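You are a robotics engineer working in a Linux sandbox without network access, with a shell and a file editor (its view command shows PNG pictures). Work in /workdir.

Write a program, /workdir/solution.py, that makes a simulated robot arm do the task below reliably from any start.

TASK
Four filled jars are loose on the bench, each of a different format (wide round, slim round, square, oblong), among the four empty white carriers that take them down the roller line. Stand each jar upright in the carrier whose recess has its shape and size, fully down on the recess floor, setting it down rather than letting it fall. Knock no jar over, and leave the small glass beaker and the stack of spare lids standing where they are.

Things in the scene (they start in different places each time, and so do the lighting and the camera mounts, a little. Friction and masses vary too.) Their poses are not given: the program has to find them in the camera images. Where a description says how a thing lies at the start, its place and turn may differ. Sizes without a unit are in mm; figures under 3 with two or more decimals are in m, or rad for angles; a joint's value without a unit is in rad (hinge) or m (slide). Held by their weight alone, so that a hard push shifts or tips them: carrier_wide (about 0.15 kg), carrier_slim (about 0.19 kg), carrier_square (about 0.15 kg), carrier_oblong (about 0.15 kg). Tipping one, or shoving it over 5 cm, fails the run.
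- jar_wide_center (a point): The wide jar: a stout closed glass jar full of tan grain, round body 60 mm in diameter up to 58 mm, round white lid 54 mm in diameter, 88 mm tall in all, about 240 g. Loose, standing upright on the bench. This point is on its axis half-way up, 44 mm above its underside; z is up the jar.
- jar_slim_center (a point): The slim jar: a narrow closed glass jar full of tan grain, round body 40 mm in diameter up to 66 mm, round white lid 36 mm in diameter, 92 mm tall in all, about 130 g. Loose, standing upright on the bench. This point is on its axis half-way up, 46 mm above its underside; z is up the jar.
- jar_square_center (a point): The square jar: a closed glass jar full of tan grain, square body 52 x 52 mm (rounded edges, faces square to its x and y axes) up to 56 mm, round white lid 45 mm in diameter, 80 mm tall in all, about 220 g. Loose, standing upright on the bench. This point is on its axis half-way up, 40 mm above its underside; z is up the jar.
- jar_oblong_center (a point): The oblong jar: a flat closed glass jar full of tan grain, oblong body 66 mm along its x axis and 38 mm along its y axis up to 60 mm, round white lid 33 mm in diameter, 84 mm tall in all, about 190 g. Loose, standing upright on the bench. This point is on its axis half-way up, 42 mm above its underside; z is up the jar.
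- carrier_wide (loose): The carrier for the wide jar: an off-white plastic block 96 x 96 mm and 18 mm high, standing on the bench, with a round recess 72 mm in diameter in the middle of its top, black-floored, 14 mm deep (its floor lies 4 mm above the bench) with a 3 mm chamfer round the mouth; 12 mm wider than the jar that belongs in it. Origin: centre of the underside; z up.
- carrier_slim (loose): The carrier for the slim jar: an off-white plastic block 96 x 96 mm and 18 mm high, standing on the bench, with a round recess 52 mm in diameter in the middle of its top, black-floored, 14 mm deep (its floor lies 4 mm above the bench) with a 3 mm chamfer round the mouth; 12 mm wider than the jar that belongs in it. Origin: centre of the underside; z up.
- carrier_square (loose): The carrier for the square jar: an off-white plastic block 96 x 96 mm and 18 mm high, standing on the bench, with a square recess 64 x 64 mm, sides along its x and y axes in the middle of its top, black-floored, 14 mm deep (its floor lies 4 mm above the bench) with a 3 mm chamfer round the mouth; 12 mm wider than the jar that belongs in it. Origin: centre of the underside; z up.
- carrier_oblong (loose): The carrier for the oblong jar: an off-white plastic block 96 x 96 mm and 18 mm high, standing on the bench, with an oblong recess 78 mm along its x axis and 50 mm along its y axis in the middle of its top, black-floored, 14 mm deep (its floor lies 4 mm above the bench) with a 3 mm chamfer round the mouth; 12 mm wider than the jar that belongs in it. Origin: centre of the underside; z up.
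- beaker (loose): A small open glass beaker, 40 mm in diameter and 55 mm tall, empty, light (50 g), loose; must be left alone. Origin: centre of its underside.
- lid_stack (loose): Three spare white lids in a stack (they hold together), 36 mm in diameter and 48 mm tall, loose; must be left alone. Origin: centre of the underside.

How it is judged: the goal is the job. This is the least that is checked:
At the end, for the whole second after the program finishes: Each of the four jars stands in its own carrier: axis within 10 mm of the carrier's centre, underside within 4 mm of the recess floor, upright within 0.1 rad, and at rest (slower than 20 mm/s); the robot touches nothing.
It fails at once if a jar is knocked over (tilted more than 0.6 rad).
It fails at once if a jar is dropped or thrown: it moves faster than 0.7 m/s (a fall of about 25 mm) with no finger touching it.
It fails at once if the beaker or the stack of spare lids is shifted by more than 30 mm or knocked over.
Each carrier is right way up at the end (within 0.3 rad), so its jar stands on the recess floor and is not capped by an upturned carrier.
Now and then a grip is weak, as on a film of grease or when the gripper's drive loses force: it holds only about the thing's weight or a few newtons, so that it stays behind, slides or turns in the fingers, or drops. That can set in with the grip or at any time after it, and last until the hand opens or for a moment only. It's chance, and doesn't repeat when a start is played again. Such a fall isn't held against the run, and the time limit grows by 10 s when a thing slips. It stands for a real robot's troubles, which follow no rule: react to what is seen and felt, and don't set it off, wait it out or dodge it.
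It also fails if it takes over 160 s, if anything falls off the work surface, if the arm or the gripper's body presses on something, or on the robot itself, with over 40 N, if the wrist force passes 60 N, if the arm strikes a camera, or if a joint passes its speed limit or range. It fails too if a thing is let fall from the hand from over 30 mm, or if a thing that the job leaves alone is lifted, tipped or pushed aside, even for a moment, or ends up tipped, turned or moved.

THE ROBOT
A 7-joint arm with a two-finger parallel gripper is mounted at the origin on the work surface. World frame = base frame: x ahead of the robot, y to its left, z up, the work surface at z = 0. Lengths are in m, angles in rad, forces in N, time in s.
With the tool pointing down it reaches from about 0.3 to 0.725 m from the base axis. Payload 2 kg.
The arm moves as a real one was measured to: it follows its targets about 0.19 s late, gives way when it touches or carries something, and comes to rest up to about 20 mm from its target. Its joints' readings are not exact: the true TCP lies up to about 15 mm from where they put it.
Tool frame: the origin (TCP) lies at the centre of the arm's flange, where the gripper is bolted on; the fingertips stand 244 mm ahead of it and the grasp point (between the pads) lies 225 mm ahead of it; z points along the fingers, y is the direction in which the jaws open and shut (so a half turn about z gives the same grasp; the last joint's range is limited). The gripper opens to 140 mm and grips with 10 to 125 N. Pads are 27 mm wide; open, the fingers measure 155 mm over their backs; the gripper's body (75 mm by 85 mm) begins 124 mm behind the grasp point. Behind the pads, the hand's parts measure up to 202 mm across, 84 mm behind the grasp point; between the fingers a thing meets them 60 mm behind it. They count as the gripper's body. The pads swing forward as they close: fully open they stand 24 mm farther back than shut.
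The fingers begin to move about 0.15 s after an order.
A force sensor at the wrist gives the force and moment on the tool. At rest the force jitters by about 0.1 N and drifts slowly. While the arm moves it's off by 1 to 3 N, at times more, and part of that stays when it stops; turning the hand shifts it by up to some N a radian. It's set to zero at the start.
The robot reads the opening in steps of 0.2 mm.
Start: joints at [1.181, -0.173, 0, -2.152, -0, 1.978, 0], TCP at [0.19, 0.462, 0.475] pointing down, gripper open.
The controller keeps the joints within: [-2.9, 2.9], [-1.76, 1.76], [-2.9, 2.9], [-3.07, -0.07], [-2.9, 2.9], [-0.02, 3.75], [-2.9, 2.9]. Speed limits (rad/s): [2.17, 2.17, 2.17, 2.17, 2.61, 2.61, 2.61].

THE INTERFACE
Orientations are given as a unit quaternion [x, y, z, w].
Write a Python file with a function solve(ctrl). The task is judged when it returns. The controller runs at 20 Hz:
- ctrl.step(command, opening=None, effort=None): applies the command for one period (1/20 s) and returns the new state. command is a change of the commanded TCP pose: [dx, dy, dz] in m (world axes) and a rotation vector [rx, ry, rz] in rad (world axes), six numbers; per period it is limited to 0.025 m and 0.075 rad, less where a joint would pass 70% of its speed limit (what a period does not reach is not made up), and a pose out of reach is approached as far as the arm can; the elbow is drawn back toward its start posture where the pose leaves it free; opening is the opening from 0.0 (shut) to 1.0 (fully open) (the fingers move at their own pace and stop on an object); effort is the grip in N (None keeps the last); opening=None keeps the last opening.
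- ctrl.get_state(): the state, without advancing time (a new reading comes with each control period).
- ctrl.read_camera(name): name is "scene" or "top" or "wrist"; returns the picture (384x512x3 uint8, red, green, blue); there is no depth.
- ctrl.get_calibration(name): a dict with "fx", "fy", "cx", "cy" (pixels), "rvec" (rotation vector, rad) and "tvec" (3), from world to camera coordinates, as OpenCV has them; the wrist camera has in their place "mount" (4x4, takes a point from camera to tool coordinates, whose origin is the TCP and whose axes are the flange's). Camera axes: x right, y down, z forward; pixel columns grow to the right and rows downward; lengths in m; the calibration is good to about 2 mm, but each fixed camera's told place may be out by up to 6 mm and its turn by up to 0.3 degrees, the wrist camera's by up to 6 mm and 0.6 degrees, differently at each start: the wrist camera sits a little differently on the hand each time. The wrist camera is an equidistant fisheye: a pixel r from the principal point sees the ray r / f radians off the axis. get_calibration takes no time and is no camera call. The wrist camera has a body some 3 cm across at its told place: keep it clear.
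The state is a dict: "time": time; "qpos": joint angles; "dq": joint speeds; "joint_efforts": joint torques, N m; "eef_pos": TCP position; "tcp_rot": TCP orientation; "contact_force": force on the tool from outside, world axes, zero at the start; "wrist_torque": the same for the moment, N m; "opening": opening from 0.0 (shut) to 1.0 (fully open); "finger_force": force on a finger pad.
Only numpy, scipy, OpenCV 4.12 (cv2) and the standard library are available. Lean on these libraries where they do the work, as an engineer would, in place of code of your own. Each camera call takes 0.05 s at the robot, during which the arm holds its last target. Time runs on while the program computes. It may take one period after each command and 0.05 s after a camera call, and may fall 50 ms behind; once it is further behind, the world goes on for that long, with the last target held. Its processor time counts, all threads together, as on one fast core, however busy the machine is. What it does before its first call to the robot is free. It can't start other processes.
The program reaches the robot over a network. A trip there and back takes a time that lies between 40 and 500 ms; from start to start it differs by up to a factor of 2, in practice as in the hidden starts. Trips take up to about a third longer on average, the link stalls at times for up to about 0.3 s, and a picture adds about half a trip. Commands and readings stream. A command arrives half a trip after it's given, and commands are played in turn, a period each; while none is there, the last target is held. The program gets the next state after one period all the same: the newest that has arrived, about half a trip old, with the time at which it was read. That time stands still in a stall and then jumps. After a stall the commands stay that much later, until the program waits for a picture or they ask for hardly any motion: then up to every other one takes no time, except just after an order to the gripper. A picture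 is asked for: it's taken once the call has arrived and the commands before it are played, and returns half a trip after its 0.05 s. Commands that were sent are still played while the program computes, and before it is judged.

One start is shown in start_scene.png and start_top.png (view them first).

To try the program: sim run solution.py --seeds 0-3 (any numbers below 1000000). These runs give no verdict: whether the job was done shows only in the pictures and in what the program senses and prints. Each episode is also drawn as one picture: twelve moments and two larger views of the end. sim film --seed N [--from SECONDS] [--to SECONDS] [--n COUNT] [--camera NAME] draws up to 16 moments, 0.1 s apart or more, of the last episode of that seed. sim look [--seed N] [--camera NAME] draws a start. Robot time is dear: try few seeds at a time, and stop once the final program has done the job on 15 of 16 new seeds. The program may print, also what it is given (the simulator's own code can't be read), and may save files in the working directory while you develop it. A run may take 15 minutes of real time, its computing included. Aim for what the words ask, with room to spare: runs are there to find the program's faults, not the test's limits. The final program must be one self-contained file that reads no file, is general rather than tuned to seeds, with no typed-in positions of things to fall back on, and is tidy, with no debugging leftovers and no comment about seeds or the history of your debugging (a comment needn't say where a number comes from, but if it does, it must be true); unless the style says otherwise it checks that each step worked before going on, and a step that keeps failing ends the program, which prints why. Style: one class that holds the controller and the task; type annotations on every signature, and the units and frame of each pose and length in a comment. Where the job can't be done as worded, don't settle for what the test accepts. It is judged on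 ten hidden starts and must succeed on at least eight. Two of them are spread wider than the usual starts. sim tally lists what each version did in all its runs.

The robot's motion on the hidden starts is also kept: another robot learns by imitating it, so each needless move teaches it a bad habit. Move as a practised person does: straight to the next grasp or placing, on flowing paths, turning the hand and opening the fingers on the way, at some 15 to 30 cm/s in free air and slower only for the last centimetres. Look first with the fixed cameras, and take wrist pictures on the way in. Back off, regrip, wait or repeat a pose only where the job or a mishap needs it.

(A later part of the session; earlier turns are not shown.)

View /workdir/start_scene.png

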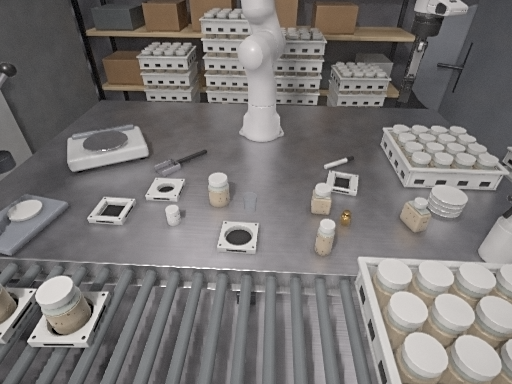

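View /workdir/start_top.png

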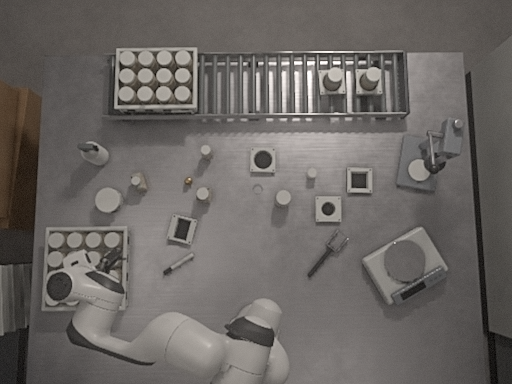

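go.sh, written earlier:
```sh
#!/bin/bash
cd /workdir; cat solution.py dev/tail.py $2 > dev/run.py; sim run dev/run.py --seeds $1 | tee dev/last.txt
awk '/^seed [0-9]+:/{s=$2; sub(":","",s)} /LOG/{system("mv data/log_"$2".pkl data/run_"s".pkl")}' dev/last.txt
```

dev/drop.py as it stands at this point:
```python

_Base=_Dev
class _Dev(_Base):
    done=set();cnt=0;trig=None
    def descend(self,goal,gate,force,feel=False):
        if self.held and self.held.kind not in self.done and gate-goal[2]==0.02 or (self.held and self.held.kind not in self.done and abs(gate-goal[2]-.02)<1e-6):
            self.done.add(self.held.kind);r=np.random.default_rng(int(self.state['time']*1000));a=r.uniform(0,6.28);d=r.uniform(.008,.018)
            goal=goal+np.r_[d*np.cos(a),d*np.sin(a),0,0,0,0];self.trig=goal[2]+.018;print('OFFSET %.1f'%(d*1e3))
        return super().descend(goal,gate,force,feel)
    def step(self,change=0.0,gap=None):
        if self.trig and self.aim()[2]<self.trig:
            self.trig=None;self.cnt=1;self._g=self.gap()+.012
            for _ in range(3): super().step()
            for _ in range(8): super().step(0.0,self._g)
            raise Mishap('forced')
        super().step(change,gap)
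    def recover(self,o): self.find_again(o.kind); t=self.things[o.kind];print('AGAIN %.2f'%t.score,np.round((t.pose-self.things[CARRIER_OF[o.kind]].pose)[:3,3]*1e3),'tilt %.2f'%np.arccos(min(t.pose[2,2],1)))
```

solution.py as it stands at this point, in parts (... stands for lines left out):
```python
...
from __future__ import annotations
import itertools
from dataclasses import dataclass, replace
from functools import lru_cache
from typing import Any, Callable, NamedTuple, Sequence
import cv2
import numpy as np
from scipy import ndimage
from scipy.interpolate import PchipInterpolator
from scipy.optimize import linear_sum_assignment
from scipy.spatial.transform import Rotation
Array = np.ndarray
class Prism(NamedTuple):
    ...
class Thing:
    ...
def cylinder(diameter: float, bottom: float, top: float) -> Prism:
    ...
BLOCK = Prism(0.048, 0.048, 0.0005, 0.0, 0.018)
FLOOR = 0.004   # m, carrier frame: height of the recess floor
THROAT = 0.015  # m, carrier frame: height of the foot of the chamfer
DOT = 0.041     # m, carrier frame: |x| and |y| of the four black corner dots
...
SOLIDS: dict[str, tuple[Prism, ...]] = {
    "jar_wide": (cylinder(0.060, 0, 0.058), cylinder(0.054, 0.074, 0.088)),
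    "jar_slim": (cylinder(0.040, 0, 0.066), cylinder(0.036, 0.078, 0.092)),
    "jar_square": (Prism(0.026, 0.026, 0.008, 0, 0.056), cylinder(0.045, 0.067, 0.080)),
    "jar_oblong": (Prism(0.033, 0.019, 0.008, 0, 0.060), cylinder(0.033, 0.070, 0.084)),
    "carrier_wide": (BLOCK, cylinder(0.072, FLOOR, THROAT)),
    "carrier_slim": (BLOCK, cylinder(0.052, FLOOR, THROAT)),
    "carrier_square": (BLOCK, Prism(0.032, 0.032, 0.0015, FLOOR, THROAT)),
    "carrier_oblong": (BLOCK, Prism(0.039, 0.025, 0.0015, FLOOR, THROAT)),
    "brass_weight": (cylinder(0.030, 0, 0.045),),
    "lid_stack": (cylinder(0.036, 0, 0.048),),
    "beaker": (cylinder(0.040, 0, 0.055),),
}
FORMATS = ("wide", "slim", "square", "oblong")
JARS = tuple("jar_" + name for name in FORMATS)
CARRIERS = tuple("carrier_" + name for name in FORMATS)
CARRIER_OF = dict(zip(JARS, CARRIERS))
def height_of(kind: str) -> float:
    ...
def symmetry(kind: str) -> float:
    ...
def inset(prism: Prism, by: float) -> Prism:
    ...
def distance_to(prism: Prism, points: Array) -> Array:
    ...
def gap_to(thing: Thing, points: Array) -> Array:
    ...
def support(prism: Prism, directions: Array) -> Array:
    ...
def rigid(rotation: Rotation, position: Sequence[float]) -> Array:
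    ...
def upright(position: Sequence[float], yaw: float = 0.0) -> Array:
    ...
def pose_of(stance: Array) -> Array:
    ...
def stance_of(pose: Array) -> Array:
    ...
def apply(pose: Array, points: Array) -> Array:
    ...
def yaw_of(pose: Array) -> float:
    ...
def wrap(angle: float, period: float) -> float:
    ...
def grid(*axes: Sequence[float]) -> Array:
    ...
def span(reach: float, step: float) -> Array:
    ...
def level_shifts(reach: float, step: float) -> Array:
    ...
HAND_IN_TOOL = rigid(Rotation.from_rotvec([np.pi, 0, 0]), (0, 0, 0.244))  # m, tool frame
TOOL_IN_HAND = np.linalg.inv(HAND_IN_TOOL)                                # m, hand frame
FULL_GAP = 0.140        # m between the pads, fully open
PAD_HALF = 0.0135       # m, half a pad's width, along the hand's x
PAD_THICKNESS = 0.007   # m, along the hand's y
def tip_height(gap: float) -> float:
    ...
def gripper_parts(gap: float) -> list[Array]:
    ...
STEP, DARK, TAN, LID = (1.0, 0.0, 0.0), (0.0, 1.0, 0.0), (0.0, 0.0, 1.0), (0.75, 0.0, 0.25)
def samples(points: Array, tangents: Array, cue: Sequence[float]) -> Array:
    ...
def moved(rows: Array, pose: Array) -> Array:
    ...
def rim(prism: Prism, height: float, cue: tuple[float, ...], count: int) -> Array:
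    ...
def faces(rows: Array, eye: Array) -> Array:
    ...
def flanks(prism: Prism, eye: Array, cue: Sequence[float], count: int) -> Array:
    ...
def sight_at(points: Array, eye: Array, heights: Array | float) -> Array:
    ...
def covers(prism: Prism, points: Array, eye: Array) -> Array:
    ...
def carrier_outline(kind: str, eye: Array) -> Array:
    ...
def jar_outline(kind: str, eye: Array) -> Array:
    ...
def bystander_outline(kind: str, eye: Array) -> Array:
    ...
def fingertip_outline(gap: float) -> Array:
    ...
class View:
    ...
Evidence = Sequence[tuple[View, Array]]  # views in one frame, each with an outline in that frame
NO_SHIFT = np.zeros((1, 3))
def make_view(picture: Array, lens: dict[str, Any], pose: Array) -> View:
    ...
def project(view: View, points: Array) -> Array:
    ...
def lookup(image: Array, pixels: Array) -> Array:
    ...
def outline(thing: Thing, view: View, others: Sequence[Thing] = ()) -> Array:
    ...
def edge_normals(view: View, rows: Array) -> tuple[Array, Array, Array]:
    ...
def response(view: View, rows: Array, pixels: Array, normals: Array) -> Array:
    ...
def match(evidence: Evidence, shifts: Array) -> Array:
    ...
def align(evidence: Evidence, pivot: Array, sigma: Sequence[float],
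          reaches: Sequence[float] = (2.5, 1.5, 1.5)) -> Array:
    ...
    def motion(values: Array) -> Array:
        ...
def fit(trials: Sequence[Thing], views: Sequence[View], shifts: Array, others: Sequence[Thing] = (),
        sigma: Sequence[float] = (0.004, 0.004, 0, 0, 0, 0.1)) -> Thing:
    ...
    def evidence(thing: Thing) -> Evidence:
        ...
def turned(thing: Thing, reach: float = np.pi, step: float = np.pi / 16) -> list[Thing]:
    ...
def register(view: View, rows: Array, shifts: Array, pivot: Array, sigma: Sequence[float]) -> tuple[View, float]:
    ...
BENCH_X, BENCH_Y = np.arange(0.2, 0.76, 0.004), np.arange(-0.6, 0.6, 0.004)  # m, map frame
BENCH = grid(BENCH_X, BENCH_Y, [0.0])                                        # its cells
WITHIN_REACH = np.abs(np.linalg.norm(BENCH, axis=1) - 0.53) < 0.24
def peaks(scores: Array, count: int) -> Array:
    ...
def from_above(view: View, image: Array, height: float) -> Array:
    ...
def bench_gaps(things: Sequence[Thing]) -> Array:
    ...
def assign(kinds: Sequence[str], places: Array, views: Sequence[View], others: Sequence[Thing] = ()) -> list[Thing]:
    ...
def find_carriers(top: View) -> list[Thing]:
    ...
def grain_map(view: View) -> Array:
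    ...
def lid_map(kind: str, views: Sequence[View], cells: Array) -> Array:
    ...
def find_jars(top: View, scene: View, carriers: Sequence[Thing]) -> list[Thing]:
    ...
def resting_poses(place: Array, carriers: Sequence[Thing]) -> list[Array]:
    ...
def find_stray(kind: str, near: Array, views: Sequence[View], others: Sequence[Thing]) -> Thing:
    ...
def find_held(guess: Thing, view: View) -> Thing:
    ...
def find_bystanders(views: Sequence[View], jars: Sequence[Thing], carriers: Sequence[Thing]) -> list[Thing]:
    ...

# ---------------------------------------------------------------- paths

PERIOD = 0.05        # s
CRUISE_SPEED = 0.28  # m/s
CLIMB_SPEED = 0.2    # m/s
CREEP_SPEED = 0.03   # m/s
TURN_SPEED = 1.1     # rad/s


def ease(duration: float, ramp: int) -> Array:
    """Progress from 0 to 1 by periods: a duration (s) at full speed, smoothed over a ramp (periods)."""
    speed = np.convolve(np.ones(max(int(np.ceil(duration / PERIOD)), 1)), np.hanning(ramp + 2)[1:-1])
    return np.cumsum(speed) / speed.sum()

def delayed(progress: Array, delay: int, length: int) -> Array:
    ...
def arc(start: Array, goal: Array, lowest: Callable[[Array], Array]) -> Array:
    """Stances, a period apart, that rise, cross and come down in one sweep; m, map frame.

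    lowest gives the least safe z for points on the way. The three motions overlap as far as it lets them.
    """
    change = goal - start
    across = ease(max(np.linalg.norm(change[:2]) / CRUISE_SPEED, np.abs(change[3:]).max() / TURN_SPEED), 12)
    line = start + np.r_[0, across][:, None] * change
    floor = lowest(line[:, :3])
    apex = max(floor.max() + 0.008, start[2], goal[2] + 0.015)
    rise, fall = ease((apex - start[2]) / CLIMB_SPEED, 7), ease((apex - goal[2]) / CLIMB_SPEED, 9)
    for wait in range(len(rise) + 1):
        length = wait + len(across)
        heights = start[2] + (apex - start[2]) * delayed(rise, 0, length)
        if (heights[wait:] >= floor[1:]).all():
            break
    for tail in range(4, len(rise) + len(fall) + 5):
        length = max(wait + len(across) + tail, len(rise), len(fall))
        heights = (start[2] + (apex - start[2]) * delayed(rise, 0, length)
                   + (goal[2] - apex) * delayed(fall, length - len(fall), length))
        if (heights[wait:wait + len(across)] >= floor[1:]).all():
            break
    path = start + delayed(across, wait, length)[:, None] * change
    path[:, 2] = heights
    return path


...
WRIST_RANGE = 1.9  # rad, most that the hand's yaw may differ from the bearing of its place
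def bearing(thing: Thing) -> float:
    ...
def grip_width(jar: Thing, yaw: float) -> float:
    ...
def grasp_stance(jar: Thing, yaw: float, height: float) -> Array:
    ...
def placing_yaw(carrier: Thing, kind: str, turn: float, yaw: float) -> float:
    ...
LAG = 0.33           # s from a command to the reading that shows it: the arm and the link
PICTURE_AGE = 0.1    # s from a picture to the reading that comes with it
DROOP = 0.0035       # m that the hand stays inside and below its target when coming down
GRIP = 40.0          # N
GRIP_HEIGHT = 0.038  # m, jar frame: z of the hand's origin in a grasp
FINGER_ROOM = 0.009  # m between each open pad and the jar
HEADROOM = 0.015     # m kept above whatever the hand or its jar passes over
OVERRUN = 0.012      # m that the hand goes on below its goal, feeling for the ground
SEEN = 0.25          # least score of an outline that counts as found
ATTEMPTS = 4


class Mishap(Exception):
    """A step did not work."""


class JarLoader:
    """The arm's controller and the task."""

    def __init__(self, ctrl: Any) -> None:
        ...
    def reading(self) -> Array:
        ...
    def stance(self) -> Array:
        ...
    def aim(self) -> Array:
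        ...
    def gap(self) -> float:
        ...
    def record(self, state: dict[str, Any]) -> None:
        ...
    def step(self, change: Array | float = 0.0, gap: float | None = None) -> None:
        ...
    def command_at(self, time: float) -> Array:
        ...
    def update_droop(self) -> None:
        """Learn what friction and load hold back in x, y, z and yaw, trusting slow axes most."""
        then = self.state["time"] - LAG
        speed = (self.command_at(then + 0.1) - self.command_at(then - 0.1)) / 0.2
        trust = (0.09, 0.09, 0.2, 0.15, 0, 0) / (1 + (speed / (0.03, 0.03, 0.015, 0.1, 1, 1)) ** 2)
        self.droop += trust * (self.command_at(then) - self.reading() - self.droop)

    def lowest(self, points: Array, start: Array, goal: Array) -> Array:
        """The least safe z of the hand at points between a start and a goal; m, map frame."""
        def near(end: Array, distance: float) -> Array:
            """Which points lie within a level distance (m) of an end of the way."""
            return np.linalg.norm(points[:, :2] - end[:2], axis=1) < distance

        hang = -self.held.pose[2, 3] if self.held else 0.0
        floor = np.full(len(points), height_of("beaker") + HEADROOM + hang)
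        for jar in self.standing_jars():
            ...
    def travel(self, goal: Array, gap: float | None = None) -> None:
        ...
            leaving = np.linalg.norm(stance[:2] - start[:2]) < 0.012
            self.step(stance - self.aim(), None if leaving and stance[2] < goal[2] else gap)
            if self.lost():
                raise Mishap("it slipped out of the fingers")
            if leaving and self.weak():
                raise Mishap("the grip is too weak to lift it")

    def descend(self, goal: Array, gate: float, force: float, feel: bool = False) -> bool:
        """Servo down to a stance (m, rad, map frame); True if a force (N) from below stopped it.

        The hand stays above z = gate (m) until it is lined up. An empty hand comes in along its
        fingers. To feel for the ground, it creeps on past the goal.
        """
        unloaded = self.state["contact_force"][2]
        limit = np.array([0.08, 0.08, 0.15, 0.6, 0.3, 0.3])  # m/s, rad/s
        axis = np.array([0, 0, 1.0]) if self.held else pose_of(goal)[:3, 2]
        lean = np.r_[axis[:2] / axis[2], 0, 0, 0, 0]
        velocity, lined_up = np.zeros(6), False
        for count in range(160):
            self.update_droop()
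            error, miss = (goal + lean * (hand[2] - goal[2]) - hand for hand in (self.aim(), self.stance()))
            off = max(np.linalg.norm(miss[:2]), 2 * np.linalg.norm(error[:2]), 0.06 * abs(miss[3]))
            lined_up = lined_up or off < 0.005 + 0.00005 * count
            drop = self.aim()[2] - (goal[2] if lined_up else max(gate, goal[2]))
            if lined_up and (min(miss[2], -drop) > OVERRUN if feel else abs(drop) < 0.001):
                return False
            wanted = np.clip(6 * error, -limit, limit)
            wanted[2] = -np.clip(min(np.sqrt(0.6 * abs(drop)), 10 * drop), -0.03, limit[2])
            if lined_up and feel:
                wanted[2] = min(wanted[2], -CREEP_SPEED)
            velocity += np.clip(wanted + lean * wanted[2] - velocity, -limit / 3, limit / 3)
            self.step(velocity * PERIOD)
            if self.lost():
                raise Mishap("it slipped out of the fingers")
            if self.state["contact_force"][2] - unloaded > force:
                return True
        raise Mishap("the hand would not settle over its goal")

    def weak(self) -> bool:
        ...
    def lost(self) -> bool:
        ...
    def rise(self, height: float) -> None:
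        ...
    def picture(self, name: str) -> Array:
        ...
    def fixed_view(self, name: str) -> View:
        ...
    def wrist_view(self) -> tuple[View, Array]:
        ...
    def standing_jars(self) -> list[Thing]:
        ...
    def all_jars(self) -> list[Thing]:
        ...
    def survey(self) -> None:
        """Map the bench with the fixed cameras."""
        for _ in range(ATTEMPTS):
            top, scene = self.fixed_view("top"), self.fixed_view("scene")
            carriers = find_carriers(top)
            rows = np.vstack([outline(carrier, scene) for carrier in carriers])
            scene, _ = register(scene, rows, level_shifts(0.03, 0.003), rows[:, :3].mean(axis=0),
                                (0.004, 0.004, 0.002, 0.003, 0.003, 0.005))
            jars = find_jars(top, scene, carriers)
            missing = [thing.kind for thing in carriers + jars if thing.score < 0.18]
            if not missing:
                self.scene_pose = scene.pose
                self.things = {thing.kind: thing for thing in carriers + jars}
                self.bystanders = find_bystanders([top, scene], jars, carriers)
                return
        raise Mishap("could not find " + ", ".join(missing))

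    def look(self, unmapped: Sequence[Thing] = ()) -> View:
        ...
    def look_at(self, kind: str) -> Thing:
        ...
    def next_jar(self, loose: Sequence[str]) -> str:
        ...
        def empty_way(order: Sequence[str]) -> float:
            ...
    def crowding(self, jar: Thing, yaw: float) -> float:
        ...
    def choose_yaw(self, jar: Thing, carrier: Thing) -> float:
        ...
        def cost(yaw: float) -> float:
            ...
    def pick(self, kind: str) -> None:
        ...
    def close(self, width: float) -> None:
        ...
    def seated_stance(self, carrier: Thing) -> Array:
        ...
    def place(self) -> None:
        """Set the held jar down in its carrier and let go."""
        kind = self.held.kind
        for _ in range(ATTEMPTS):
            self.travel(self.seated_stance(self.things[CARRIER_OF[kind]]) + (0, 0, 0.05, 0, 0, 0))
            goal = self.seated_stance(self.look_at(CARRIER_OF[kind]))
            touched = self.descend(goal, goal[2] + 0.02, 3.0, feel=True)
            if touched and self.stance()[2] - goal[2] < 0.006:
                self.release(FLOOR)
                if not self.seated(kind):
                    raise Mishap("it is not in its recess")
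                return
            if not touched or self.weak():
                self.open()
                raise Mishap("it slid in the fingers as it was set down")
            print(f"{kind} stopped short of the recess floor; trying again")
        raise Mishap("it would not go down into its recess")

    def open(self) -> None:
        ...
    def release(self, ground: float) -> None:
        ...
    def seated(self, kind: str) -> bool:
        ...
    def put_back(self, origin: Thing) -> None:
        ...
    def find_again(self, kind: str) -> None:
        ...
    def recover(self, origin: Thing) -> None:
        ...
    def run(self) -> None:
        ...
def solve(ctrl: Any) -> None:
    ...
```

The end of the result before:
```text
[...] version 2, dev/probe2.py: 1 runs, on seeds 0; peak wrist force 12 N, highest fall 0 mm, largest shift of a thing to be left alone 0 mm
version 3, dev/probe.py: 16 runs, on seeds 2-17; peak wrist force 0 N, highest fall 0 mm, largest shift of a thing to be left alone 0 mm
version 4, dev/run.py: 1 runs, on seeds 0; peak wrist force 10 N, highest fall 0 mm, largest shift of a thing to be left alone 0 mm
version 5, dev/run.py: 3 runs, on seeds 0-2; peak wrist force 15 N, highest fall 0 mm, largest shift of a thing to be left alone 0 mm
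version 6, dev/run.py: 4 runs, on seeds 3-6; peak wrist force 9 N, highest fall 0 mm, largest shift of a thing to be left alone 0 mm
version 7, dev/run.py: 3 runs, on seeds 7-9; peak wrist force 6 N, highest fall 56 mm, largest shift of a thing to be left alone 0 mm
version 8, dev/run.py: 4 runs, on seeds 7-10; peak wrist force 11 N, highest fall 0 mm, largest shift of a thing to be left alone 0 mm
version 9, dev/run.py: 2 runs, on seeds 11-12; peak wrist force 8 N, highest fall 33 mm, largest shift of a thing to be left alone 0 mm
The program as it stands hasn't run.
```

```bash
cd /workdir && cp solution.py dev/before_fix.py && export OMP_NUM_THREADS=1 && python3 - <<'E'
import pickle,numpy as np,glob
np.set_printoptions(precision=1,suppress=True,linewidth=150)
for n in range(0,13):
    L=pickle.load(open(f'data/run_{n}.pkl','rb'));S=L['steps']
    t=np.array([s['time'] for s in S]);c=np.array([s['cmd'] for s in S]);r=np.array([s['rd'] for s in S])
    ok=[i for i in range(10,len(S)) if np.abs(c[i]-c[i-9])[:3].max()<0.004 and np.abs(c[i]-c[i-9])[3:].max()<.02]
    d=np.abs(c[ok]-r[ok])*np.r_[[1e3]*3,[57.3]*3]
    print(n,len(ok),d.max(0),'rmax %.3f'%np.hypot(r[:,0],r[:,1]).max())
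E
```

```text
0 44 [14.1  3.9  8.7  1.3  1.3  1. ] rmax 0.721
1 45 [6.  8.2 7.6 1.5 1.  1. ] rmax 0.731
2 48 [ 8.1  4.3 10.   1.5  1.1  0.7] rmax 0.700
3 71 [6.8 7.  7.3 1.8 1.2 1. ] rmax 0.689
4 40 [5.3 9.  5.3 1.4 1.  1.2] rmax 0.679
5 47 [14.5  5.   8.7  1.6  1.4  1. ] rmax 0.686
6 72 [8.5 5.7 9.1 1.4 1.5 1.5] rmax 0.724
7 39 [9.  4.7 5.4 1.4 1.3 1.2] rmax 0.721
8 39 [6.2 5.3 4.8 1.6 1.3 0.8] rmax 0.714
9 66 [4.7 5.9 5.4 1.6 1.1 1.1] rmax 0.700
10 41 [8.2 3.9 4.1 1.4 1.2 0.8] rmax 0.710
11 50 [ 8.4 13.8  6.6  1.6  1.1  1.4] rmax 0.725
12 84 [15.  21.1  9.5  2.3  2.2  6.1] rmax 0.755
```

```bash
cd /workdir && python3 - <<'E'
s=open('solution.py').read()
def rep(a,b):
    global s
    assert s.count(a)==1,a
    s=s.replace(a,b)
rep('''        """Learn what friction and load hold back in x, y, z and yaw, trusting slow axes most."""
        then = self.state["time"] - LAG
        speed = (self.command_at(then + 0.1) - self.command_at(then - 0.1)) / 0.2
        trust = (0.09, 0.09, 0.2, 0.15, 0, 0) / (1 + (speed / (0.03, 0.03, 0.015, 0.1, 1, 1)) ** 2)
        self.droop += trust * (self.command_at(then) - self.reading() - self.droop)
''','''        """Learn what friction and load hold back in x, y, z and yaw, trusting slow axes most.

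        Anything beyond the arm's slack is motion that the controller left out at one of its
        limits, and is written off the command.
        """
        then = self.state["time"] - LAG
        speed = (self.command_at(then + 0.1) - self.command_at(then - 0.1)) / 0.2
        trust = (0.09, 0.09, 0.2, 0.15, 0.15, 0.15) / (1 + (speed / (0.03, 0.03, 0.015, 0.1, 0.05, 0.05)) ** 2)
        behind = self.command_at(then) - self.reading()
        held_back = np.clip(behind, -SLACK, SLACK)
        self.droop[:4] += (trust * (held_back - self.droop))[:4]
        left_out = trust * (behind - held_back)
        self.command = self.command - left_out
        self.commands = [(time, stance - left_out) for time, stance in self.commands[-60:]]
''')
rep('''ATTEMPTS = 4

''','''ATTEMPTS = 4
SLACK = np.array([0.018, 0.018, 0.018, 0.04, 0.03, 0.03])  # stance: most that the arm rests off its target

''')
rep('''TURN_SPEED = 1.1     # rad/s
''','''TURN_SPEEDS = (1.1, 0.3, 0.3)  # rad/s: yaw, pitch, roll
''')
rep("np.abs(change[3:]).max() / TURN_SPEED)","np.abs(change[3:] / TURN_SPEEDS).max())")
rep('''    def descend(self, goal: Array, gate: float, force: float, feel: bool = False) -> bool:
        """Servo down to a stance (m, rad, map frame); True if a force (N) from below stopped it.

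        The hand stays above z = gate (m) until it is lined up. An empty hand comes in along its
        fingers. To feel for the ground, it creeps on past the goal.
''','''    def descend(self, goal: Array, gate: float, force: float, feel: bool = False, leeway: float = 0.005) -> bool:
        """Servo down to a stance (m, rad, map frame); True if a force (N) from below stopped it.

        The hand stays above z = gate (m) until it is lined up within a leeway (m). An empty hand
        comes in along its fingers. To feel for the ground, it creeps on past the goal.
''')
rep("off < 0.005 + 0.00005 * count","off < leeway + 0.00005 * count")
rep('''        for _ in range(ATTEMPTS):
            self.travel(self.seated_stance(self.things[CARRIER_OF[kind]]) + (0, 0, 0.05, 0, 0, 0))
            goal = self.seated_stance(self.look_at(CARRIER_OF[kind]))
            touched = self.descend(goal, goal[2] + 0.02, 3.0, feel=True)
''','''        self.travel(self.seated_stance(self.things[CARRIER_OF[kind]]) + (0, 0, 0.05, 0, 0, 0))
        for attempt in range(ATTEMPTS):
            goal = self.seated_stance(self.look_at(CARRIER_OF[kind]))
            touched = self.descend(goal, goal[2] + 0.02, 3.0, feel=True, leeway=0.001 if attempt else 0.005)
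''')
rep('''            print(f"{kind} stopped short of the recess floor; trying again")
''','''            print(f"{kind} stopped short of the recess floor; trying again")
            self.droop[2] = DROOP / 2
            self.rise(goal[2] + 0.024)
''')
open('solution.py','w').write(s)
E
cat > dev/rim.py <<'E'

_Base=_Dev
class _Dev(_Base):
    done=set()
    def descend(self,goal,gate,force,feel=False,**k):
        if self.held and self.held.kind not in self.done and abs(gate-goal[2]-.02)<1e-6:
            self.done.add(self.held.kind);r=np.random.default_rng(int(self.state['time']*1000));a=r.uniform(0,6.28);d=r.uniform(.008,.013)
            goal=goal+np.r_[d*np.cos(a),d*np.sin(a),0,0,0,0];print('OFFSET %.1f'%(d*1e3))
        return super().descend(goal,gate,force,feel,**k)
E
dev/go.sh 12-13 dev/rim.py
```

```text
seed 12: ran (54.72 s, 1.24 s of it while the program computed)
  peaks (forces smoothed over 0.04 s; joint_speed as a share of its limit): {'wrist_N': 11.92, 'joint_speed': 0.54}
  printed:
    3.6 look jar_square 0.62 moved [ 0.2 -0.1] -5.3 corr [-7.3  4.5 -8.2] [1.  0.8 0. ] mount [-1. -1.  8.]
       descend 1.15s False [ 0.2 -0.9 24.2] [ 0.4  0.2 -0.5]
    9.0 look carrier_square 0.90 moved [0.8 0. ] 1.0 corr [-4.5 15.1 -7.5] [1.  0.7 1.6] held 0.61 [ -1.   0. -40.] [ -0.5  -0.3 -44.1] [-0.6  0.2 -0. ] gap 49.9
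    OFFSET 9.1
       descend 1.60s True [-0.6  1.5 -0.3] [0.1 0.9 0.7]
    jar_square seated at 11.1 s, 5.9 mm off centre
    12.9 look jar_slim 0.53 moved [0.2 0.1] 0.2 corr [-3.4 14.  -7.1] [1.2 0.6 1.3] mount [-1. -1.  6.]
       descend 1.05s False [-1.7  0.1 27. ] [-0.1  0.5  0.4]
    14.72 WEAK True 17.1 38.8
    jar_slim at 14.7 s: the grip is too weak to lift it
    15.03 WEAK False 45.5 37.4
       descend 0.90s True [ 0.6  2.8 -5. ] [-0.4  0.3  0.5]
       descend 0.35s False [-3.6 -2.   6.5] [0.1 0.6 0.5]
    19.8 look carrier_slim 0.96 moved [ 0.6 -0.1] -0.4 corr [-9.2  7.8 -6.2] [1.2 1.3 0.7] held 0.57 [  1.7  -0.  -41.8] [  1.8   0.1 -42.5] [ 0.   0.1 -0.1] gap 38.1
    OFFSET 12.6
       descend 1.05s True [ 0.2  1.7 10.3] [-0.3  0.9  0.6]
    jar_slim stopped short of the recess floor; trying again
    21.7 look carrier_slim 0.92 moved [ 0.1 -0.1] -0.2 corr [-8.3  8.4 -6.4] [1.1 1.2 0.5] held 0.61 [  1.8   0.1 -42.5] [  0.5   0.5 -39.7] [ 0.   0.6 -0.1] gap 37.8
       descend 2.75s True [-4.7 -1.9 -1.4] [-0.   0.3 -0.4]
    jar_slim seated at 24.9 s, 5.3 mm off centre
    27.9 look jar_oblong 0.65 moved [-0.1  0.1] 2.2 corr [-2.3 15.   1.8] [0.8 1.3 0.6] mount [-1. -1.  6.]
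       descend 1.10s False [ 0.4 -0.5 25.7] [-0.1  0.4 -0.1]
    32.2 look carrier_oblong 0.95 moved [ 0.2 -0.1] -0.4 corr [-7.5 11.8 -8.4] [1.1 1.4 1.1] held 0.48 [  0.5   0.  -39.5] [  1.1   0.2 -34.8] [ 0.4  0.7 -0.1] gap 36.5
    OFFSET 8.8
       descend 1.20s True [-1.   0.5 10.4] [0.2 0.8 1. ]
    jar_oblong stopped short of the recess floor; trying again
    34.3 look carrier_oblong 0.98 moved [0.2 0. ] 0.0 corr [-6.7 11.5 -7.3] [1.  1.2 1.1] held 0.50 [  1.1   0.2 -34.8] [  1.7   0.3 -35.2] [ 0.   0.4 -0. ] gap 36.5
       descend 2.80s True [-9.3 -1.6 10.7] [-0.   0.8 -0.1]
    jar_oblong stopped short of the recess floor; trying again
    38.0 look carrier_oblong 0.91 moved [-0.   0.1] 0.1 corr [-6.8 11.2 -7.3] [1.1 1.3 1. ] held 0.46 [  1.7   0.3 -35.2] [  2.2   0.3 -34.3] [ 0.3 -0.1 -0.1] gap 36.5
       descend 2.00s True [-4.9 -0.3 -2. ] [-0.   0.5 -0.2]
    jar_oblong seated at 40.4 s, 5.0 mm off centre
    42.9 look jar_wide 0.52 moved [0. 0.] -0.1 corr [-1.6 14.7 -4.6] [0.8 1.  1.1] mount [-1. -1.  6.]
       descend 0.85s False [ 0.5 -1.8 22.9] [-0.3  1.1 -0.5]
    48.1 look carrier_wide 0.87 moved [-0.1 -0.1] -0.4 corr [-9.4  5.8 -8.1] [1.5 1.5 0.7] held 0.47 [ -1.4   0.  -39.7] [  1.1   0.2 -38.8] [ 0.  -0.5  0. ] gap 57.5
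    OFFSET 12.5
       descend 0.95s True [ 5.  -2.  10.9] [ 0.6  0.4 -0.9]
    jar_wide stopped short of the recess floor; trying again
    50.0 look carrier_wide 0.94 moved [-0.  0.] -0.0 corr [-9.7  6.  -7.7] [1.3 1.7 0.5] held 0.52 [  1.1   0.2 -38.8] [  0.9   0.3 -38.5] [-0.  -0.3  0. ] gap 57.5
       descend 1.57s True [-1.3 -1.6 -0.5] [-0.7  0.3 -1.2]
    jar_wide seated at 52.0 s, 3.0 mm off centre
    All four jars stand in their carriers.
    LOG 0713670a
seed 13: ran (48.94 s, 1.18 s of it while the program computed)
  peaks (forces smoothed over 0.04 s; joint_speed as a share of its limit): {'wrist_N': 16.21, 'joint_speed': 0.39}
  printed:
    3.3 look jar_oblong 0.62 moved [ 0.2 -0.7] 7.2 corr [ 3.7  8.3 -6.7] [ 1.1  0.9 -0.3] mount [1. 3. 4.]
       descend 1.27s False [-1.5 -0.7 24.6] [-0.3 -0.  -0.6]
    7.5 look carrier_oblong 0.77 moved [ 0.2 -0.1] 0.8 corr [ 2.2 13.3 -5.9] [1.5 0.8 0.7] held 0.67 [  2.4   0.  -39.1] [  4.3   0.4 -42.9] [-90.3   0.1  -0. ] gap 64.1
    OFFSET 9.5
       descend 1.35s True [-3.5  1.8 13.5] [-0.2  1.  -0.1]
    jar_oblong stopped short of the recess floor; trying again
    9.8 look carrier_oblong 0.80 moved [ 0.2 -0.1] -0.1 corr [ 2.2 13.4 -5.8] [1.6 0.9 0.9] held 0.67 [  4.3   0.4 -42.9] [  4.3   0.5 -42.7] [-90.2   0.1   0. ] gap 64.1
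       descend 2.60s True [-4.6 -3.   0.4] [0.5 1.1 0.2]
    jar_oblong seated at 12.8 s, 6.5 mm off centre
    15.1 look jar_square 0.57 moved [-0.1 -0.4] 5.1 corr [ 4.5 12.5 -6.5] [1.4 0.8 0.6] mount [1. 3. 4.]
       descend 1.07s False [-2.5  1.7 25.1] [-1.6  0.4 -0.4]
    19.9 look carrier_square 0.80 moved [ 0.1 -0.4] 0.2 corr [ 9.6 16.9 -6. ] [ 1.1 -0.3  0.5] held 0.56 [  1.9  -0.  -39.4] [  3.9   0.6 -39.3] [ 0.1 -0.  -0. ] gap 50.2
    OFFSET 8.3
       descend 0.70s True [ 1.3 -0.2 13.2] [-0.6  0.9  0.1]
    jar_square stopped short of the recess floor; trying again
    21.5 look carrier_square 0.96 moved [ 0. -0.] 0.0 corr [10.4 16.2 -6.1] [ 1.1 -0.3  0.7] held 0.58 [  3.9   0.6 -39.3] [  4.3   0.4 -39.1] [ 0.3 -0.4 -0. ] gap 50.2
       descend 4.16s True [-6.7  4.6  0.7] [ 0.1 -0.1  0.9]
    jar_square seated at 26.3 s, 8.1 mm off centre
    28.1 look jar_slim 0.50 moved [ 1.6 -0.2] 0.2 corr [11.  15.5 -7.6] [1.3 0.2 1.2] mount [1. 3. 4.]
       descend 1.05s False [ 1.4  0.4 27.7] [0.1 0.1 1.3]
    32.5 look carrier_slim 0.89 moved [-0.1  0.3] 0.6 corr [ 4.   8.3 -6. ] [1.4 0.2 1.7] held 0.53 [ -0.8  -0.  -39.7] [  0.1   0.8 -40.7] [-0.   0.2  0. ] gap 37.8
    OFFSET 9.7
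       descend 0.45s True [ -2.6 -10.2  45.2] [0.6 0.6 0.7]
    jar_slim stopped short of the recess floor; trying again
    33.8 look carrier_slim 0.93 moved [-0.  -0.2] -0.6 corr [ 3.8  9.7 -3.6] [1.1 0.2 1.1] held 0.45 [  0.1   0.8 -40.7] [ -0.1   0.5 -40.8] [ 0.   0.4 -0.1] gap 37.8
       descend 1.65s True [-0.6  0.5 -0.2] [-0.7  0.8  0.3]
    jar_slim seated at 35.9 s, 0.6 mm off centre
    37.8 look jar_wide 0.54 moved [0.6 0.4] 0.4 corr [ 6.9 13.8 -4.9] [1.1 0.5 0.4] mount [1. 3. 4.]
       descend 1.15s False [ 1.6 -2.1 27.3] [0.1 0.3 0. ]
    41.7 look carrier_wide 0.89 moved [0. 0.] -0.5 corr [ 9.2 14.3 -8.4] [1.1 1.1 0.6] held 0.54 [ -0.1   0.  -39.9] [  0.6   0.7 -40.6] [-0.   0.2  0. ] gap 57.5
    OFFSET 10.5
       descend 1.05s True [ 1.5  1.3 11.4] [ 0.3  0.8 -0.2]
    jar_wide stopped short of the recess floor; trying again
    43.6 look carrier_wide 0.88 moved [-0.1  0.3] 0.2 corr [ 6.3 13.8 -6.2] [1.1 1.1 0.5] held 0.55 [  0.6   0.7 -40.6] [  0.9   0.9 -40.5] [0.  0.  0.1] gap 57.5
       descend 2.05s True [-5.2 -0.  -0.4] [-0.   0.8 -0.2]
    jar_wide seated at 46.1 s, 3.8 mm off centre
    All four jars stand in their carriers.
    LOG 549ce25a
seed 12 drawn, picture: /workdir/pics/film_38_12.png
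seed 13 drawn, picture: /workdir/pics/film_38_13.png
2 run
```

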